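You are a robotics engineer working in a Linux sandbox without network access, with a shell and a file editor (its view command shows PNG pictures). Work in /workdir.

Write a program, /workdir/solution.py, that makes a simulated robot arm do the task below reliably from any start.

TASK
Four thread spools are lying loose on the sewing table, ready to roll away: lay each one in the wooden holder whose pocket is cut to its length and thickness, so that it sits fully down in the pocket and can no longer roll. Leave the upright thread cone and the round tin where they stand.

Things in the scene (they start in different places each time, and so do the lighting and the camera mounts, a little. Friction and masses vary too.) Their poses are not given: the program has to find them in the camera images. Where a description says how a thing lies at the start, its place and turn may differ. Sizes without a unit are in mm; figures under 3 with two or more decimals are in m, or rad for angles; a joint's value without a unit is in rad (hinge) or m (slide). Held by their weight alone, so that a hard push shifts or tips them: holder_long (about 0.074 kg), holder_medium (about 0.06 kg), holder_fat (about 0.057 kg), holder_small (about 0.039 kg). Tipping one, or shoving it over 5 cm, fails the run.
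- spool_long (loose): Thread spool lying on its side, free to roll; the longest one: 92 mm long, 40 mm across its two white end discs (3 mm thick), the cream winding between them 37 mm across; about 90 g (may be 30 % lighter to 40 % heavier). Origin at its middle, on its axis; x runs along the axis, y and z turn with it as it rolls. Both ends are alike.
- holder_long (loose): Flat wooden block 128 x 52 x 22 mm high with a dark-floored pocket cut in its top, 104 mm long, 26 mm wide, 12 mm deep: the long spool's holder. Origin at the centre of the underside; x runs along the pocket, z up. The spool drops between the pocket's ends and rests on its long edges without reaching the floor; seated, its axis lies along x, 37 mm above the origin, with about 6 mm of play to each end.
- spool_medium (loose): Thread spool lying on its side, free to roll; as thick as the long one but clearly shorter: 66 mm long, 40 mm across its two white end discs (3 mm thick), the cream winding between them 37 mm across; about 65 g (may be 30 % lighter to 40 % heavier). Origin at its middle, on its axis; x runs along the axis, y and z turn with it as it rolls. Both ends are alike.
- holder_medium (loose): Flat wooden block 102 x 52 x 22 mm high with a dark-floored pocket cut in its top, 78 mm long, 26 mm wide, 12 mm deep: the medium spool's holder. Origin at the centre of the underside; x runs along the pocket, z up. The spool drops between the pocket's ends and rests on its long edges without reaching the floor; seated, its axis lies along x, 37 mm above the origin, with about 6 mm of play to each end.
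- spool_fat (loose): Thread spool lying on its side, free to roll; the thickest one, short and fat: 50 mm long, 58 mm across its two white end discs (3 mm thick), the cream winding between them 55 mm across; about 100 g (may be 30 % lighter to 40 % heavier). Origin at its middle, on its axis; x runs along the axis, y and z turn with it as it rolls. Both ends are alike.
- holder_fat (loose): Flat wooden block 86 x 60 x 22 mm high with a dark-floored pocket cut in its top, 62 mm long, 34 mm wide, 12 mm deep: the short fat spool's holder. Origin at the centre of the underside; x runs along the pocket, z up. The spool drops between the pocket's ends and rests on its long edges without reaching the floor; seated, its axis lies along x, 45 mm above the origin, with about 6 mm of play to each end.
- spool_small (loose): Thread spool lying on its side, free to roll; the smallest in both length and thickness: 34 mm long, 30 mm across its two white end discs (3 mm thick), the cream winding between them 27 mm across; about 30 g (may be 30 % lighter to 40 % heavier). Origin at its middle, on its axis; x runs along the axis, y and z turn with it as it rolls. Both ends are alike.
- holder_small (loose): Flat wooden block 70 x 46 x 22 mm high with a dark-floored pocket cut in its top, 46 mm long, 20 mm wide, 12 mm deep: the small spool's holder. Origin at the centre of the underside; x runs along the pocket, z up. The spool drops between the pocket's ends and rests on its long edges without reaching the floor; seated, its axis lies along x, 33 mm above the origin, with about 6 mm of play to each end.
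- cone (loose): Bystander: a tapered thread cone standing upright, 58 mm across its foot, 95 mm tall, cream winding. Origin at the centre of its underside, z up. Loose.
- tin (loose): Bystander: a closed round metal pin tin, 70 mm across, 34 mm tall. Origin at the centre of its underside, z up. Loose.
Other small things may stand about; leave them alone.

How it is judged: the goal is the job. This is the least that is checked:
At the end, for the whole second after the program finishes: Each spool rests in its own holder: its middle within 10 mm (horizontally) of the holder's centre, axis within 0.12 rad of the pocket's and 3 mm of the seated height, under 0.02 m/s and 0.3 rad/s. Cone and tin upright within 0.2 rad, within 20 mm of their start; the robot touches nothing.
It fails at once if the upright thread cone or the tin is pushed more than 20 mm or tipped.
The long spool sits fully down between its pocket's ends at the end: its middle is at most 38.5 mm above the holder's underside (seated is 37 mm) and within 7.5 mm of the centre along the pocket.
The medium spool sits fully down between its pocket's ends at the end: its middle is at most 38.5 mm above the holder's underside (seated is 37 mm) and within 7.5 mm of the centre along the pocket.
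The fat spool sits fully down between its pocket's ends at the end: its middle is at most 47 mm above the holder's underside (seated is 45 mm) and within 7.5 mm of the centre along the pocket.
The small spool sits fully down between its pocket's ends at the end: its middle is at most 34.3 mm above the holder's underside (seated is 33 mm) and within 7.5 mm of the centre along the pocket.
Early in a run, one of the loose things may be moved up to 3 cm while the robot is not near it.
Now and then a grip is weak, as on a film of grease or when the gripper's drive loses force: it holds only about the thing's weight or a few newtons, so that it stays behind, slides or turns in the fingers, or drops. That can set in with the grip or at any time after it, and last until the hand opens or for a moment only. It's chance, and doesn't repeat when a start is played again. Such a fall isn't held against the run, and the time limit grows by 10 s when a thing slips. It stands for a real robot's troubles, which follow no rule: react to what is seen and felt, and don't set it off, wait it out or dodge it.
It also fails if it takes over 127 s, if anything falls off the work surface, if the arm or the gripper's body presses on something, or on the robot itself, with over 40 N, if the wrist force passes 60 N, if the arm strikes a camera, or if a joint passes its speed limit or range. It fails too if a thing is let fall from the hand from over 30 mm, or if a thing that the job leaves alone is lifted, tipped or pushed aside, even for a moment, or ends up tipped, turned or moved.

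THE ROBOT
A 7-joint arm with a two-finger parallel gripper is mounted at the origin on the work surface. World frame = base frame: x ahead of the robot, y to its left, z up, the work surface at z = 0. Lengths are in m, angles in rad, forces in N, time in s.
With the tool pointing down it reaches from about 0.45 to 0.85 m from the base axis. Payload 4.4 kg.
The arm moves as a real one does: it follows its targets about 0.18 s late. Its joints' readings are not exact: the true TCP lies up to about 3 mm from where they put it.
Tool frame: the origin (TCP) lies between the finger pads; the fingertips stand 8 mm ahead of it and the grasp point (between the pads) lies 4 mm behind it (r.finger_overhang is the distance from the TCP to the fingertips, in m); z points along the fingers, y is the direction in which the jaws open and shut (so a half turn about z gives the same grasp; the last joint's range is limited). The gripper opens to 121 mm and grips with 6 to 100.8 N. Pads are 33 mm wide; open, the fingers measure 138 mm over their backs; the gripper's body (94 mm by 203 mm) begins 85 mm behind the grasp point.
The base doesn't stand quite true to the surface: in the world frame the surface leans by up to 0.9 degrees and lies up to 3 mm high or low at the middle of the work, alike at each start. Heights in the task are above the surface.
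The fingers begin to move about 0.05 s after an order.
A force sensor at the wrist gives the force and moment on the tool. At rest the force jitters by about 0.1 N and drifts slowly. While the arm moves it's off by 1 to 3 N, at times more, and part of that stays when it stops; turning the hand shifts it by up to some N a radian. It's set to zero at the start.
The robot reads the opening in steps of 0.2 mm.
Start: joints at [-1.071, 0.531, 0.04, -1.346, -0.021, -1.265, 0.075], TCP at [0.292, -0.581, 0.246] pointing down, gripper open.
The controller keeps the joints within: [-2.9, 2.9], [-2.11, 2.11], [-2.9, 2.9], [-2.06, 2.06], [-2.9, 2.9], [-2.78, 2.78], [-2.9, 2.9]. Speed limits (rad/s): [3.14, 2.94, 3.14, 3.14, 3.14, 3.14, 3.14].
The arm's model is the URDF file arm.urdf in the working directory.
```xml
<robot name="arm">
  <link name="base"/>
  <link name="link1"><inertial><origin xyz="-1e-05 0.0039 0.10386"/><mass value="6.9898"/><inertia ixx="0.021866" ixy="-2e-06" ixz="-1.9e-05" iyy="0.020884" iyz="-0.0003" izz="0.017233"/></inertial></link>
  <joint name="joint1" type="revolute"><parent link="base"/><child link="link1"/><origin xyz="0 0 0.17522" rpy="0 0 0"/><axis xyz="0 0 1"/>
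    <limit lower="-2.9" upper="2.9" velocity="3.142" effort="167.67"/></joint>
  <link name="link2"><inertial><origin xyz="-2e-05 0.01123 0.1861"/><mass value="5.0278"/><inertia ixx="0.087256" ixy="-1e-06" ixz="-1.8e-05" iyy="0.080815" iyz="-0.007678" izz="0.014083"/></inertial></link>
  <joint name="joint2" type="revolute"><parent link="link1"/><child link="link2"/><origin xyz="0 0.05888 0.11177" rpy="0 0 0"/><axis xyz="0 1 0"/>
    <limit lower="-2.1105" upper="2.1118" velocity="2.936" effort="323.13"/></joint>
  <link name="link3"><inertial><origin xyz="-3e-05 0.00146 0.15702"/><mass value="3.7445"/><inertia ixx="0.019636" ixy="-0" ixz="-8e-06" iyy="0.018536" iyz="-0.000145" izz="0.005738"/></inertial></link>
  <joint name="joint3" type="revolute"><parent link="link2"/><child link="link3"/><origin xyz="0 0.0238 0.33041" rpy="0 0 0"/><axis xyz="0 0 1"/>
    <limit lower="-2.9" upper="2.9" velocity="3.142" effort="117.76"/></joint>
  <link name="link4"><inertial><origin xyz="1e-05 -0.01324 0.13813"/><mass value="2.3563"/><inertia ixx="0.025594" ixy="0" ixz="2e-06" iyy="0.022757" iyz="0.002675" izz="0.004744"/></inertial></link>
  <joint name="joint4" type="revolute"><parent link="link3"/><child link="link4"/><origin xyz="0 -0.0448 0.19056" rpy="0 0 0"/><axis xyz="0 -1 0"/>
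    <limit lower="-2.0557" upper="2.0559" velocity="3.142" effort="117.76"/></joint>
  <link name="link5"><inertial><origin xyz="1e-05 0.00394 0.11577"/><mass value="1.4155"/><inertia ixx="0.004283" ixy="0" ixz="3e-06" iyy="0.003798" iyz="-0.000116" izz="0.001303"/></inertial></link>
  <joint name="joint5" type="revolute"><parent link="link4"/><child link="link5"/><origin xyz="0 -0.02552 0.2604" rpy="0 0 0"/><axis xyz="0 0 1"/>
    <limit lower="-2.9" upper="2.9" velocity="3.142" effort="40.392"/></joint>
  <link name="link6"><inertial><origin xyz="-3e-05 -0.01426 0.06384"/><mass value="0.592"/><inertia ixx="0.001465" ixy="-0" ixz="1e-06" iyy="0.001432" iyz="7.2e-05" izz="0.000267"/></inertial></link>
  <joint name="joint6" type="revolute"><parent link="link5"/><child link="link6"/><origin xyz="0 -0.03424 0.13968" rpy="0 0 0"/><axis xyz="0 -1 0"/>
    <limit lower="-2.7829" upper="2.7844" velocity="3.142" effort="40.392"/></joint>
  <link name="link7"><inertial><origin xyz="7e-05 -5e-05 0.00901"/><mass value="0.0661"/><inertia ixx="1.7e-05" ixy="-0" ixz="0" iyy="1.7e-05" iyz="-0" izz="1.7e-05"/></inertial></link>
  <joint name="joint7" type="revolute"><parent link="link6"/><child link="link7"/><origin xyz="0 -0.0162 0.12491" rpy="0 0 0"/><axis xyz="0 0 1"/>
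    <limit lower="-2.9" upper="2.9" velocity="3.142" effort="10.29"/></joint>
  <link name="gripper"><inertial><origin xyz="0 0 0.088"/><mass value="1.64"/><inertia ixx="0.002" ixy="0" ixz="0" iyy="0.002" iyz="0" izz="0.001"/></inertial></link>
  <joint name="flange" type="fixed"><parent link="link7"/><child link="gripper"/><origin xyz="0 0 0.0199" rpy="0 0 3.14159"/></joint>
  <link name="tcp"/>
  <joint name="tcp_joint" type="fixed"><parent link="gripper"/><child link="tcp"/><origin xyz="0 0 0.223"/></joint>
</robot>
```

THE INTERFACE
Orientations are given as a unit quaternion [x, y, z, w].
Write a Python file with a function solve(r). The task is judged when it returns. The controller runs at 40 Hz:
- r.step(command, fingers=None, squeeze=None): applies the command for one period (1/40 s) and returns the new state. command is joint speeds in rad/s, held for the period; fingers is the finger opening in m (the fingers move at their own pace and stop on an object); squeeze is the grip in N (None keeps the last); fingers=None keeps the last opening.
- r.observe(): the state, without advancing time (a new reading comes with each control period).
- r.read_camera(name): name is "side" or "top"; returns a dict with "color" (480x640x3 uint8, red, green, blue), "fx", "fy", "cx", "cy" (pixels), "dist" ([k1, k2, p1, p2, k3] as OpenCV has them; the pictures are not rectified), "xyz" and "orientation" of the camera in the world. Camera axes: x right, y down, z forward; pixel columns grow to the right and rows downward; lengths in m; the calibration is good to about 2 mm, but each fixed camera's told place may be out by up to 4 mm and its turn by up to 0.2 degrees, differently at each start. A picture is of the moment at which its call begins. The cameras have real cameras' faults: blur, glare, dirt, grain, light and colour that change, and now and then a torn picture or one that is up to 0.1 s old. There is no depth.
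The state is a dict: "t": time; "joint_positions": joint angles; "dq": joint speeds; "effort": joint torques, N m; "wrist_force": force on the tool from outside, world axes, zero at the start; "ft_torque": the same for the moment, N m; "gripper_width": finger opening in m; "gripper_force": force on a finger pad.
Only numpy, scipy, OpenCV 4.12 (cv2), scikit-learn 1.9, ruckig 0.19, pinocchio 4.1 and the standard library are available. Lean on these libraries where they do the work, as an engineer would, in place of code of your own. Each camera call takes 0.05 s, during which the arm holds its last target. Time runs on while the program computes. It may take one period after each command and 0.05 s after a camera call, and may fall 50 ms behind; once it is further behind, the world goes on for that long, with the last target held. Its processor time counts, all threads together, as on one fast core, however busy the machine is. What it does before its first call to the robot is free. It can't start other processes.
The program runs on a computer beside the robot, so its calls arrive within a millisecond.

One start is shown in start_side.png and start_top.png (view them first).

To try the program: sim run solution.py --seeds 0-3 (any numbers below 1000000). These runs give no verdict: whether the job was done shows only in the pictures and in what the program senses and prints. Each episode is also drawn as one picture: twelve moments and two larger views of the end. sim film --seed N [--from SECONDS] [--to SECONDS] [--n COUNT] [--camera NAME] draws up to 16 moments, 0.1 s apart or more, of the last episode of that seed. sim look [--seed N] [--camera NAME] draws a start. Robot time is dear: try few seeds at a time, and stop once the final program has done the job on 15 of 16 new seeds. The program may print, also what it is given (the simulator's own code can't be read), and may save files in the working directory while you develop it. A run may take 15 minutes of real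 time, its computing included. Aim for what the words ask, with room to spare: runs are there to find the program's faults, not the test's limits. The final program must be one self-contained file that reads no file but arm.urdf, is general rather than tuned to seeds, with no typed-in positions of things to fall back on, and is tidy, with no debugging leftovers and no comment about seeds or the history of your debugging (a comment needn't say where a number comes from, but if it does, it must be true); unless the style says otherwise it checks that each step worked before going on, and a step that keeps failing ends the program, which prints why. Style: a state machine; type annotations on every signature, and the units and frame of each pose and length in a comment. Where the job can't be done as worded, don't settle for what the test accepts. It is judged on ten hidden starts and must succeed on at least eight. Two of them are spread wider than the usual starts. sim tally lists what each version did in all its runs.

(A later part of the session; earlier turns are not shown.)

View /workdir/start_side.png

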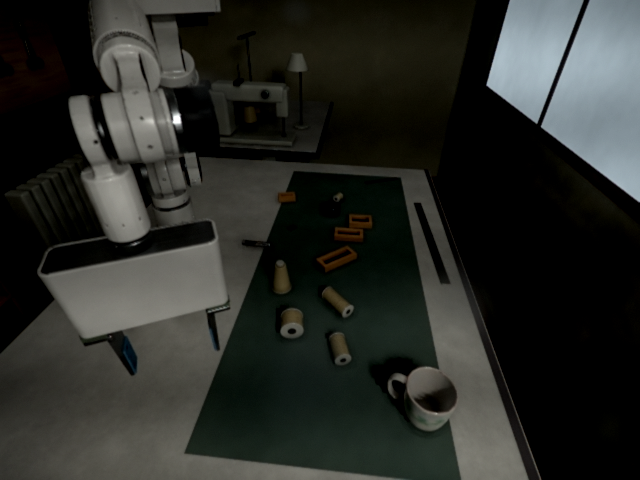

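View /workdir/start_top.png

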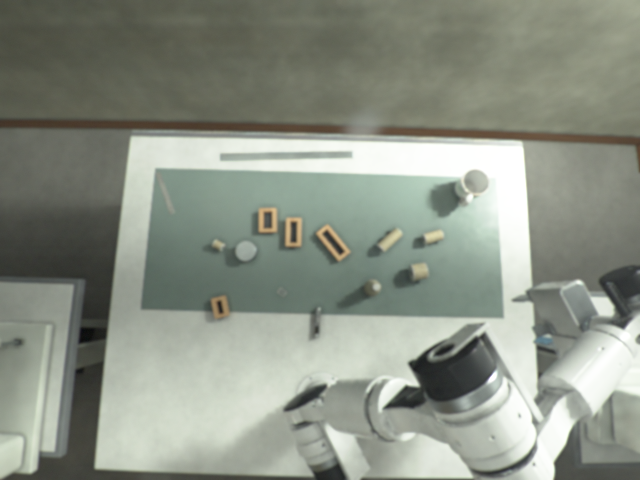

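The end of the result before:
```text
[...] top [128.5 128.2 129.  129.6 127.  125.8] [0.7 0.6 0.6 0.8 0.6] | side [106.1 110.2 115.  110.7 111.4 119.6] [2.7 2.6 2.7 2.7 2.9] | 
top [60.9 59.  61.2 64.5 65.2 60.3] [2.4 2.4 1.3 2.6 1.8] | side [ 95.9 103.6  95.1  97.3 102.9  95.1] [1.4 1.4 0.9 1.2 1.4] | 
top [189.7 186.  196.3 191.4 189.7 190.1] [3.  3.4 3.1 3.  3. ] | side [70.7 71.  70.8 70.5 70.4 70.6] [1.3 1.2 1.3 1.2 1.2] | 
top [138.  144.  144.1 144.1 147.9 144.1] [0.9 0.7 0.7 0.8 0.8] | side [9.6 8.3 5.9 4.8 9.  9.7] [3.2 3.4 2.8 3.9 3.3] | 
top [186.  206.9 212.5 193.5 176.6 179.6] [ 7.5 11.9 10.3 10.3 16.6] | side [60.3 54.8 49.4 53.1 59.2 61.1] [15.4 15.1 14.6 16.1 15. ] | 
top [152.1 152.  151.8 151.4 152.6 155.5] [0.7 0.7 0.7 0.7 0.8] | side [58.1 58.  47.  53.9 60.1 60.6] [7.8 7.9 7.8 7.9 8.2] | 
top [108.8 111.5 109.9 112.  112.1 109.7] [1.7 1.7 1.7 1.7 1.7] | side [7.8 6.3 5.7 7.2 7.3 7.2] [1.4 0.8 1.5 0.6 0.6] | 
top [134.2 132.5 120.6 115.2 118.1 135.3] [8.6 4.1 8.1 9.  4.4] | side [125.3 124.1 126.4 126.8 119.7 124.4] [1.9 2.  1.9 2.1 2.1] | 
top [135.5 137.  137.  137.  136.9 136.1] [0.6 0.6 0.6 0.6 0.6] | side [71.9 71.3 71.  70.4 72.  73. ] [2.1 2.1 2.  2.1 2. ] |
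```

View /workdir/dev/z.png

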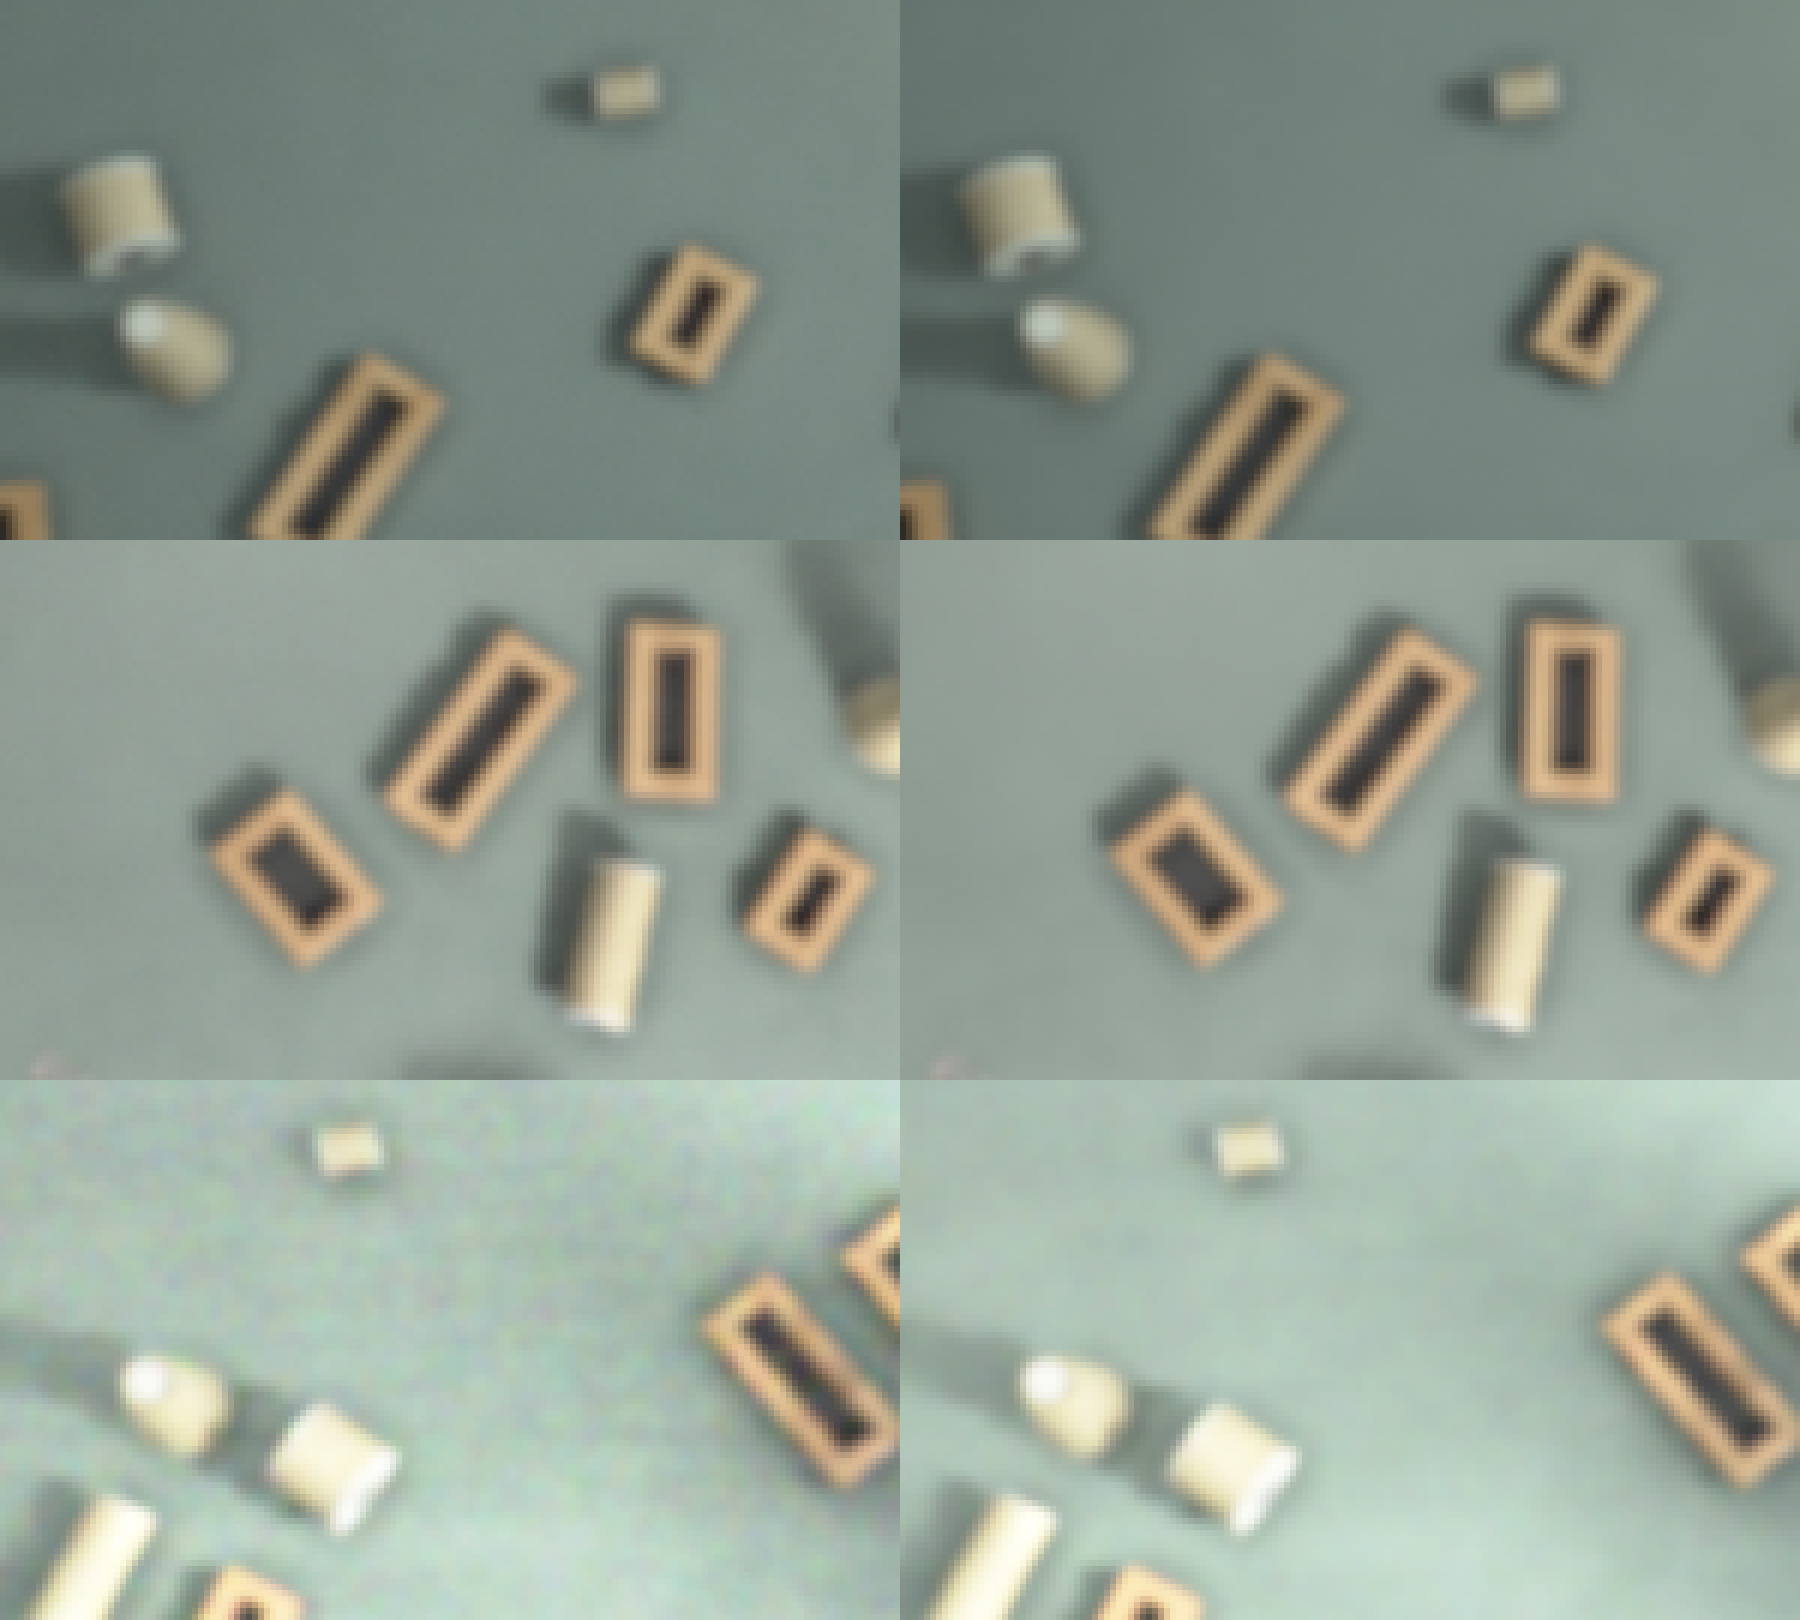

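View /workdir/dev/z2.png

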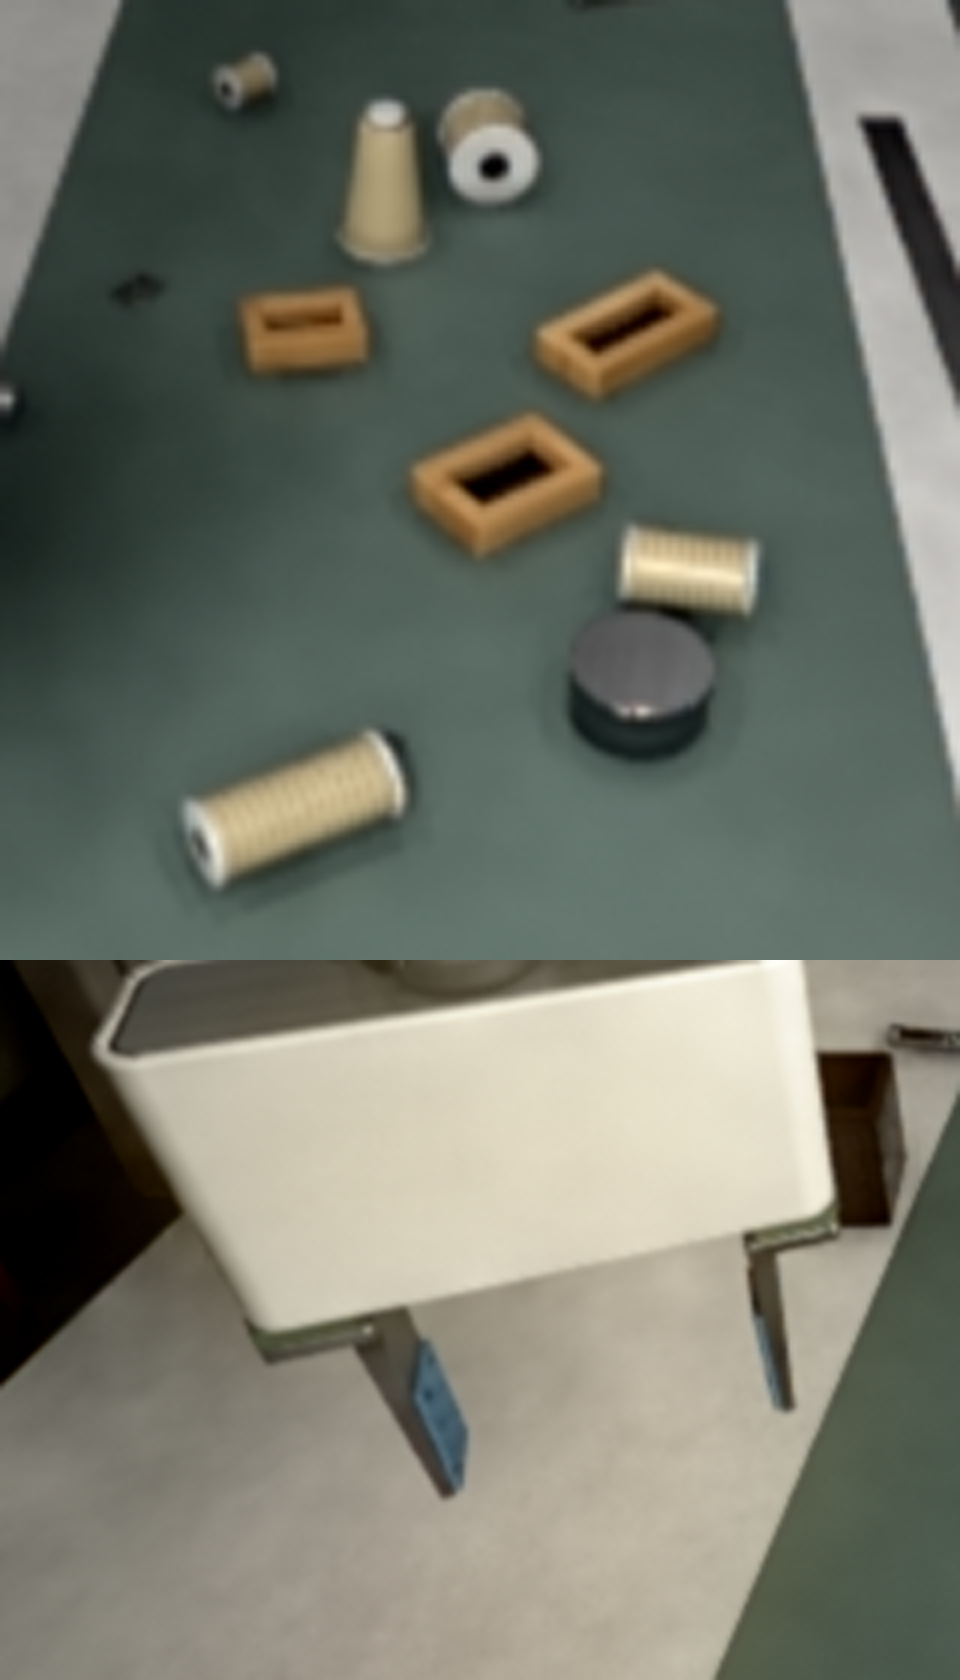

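```bash
cd /workdir; cat > dev/feat.py <<'E'
import pickle,glob,cv2,numpy as np
from scipy.spatial.transform import Rotation as R
fs=sorted(glob.glob('data/g*.pkl'))
def ortho(f,im,z=0.02,res=0.003):
    xs=np.arange(0.95,0.2,-res);ys=np.arange(0.66,-0.66,-res)
    X,Y=np.meshgrid(xs,ys,indexing='ij');P=np.stack([X,Y,X*0+z],-1)
    c=(P-f['xyz'])@R.from_quat(f['orientation']).as_matrix();n=c[...,:2]/c[...,2:]
    n=n*(1+f['dist'][0]*(n**2).sum(-1,keepdims=True))
    return cv2.remap(im,(n[...,0]*f['fx']+f['cx']).astype('f'),(n[...,1]*f['fy']+f['cy']).astype('f'),cv2.INTER_LINEAR)
rows=[]
for i in [2,3,5,8,9,11,12]:
    d=pickle.load(open(fs[i],'rb'))
    im=np.mean([f['color'] for f in d['top']],0).astype('f')
    o=ortho(d['top'][0],im)
    bg=cv2.medianBlur(o.round().astype('uint8'),51).astype('f'); bg=cv2.GaussianBlur(bg,(0,0),1)
    L=np.log(o+5)-np.log(bg+5)
    g=lambda a:cv2.cvtColor(np.clip(a,0,255).astype('uint8'),cv2.COLOR_GRAY2BGR)
    rows.append(np.hstack([o[:,:,::-1].astype('uint8'),g(80+(L[...,0]-L[...,2])*400),g(80+(L[...,0]-L[...,1])*600),g(128+L.mean(2)*200)]))
cv2.imwrite('dev/z.png',np.vstack(rows))
E
python dev/feat.py
```

View /workdir/dev/z.png

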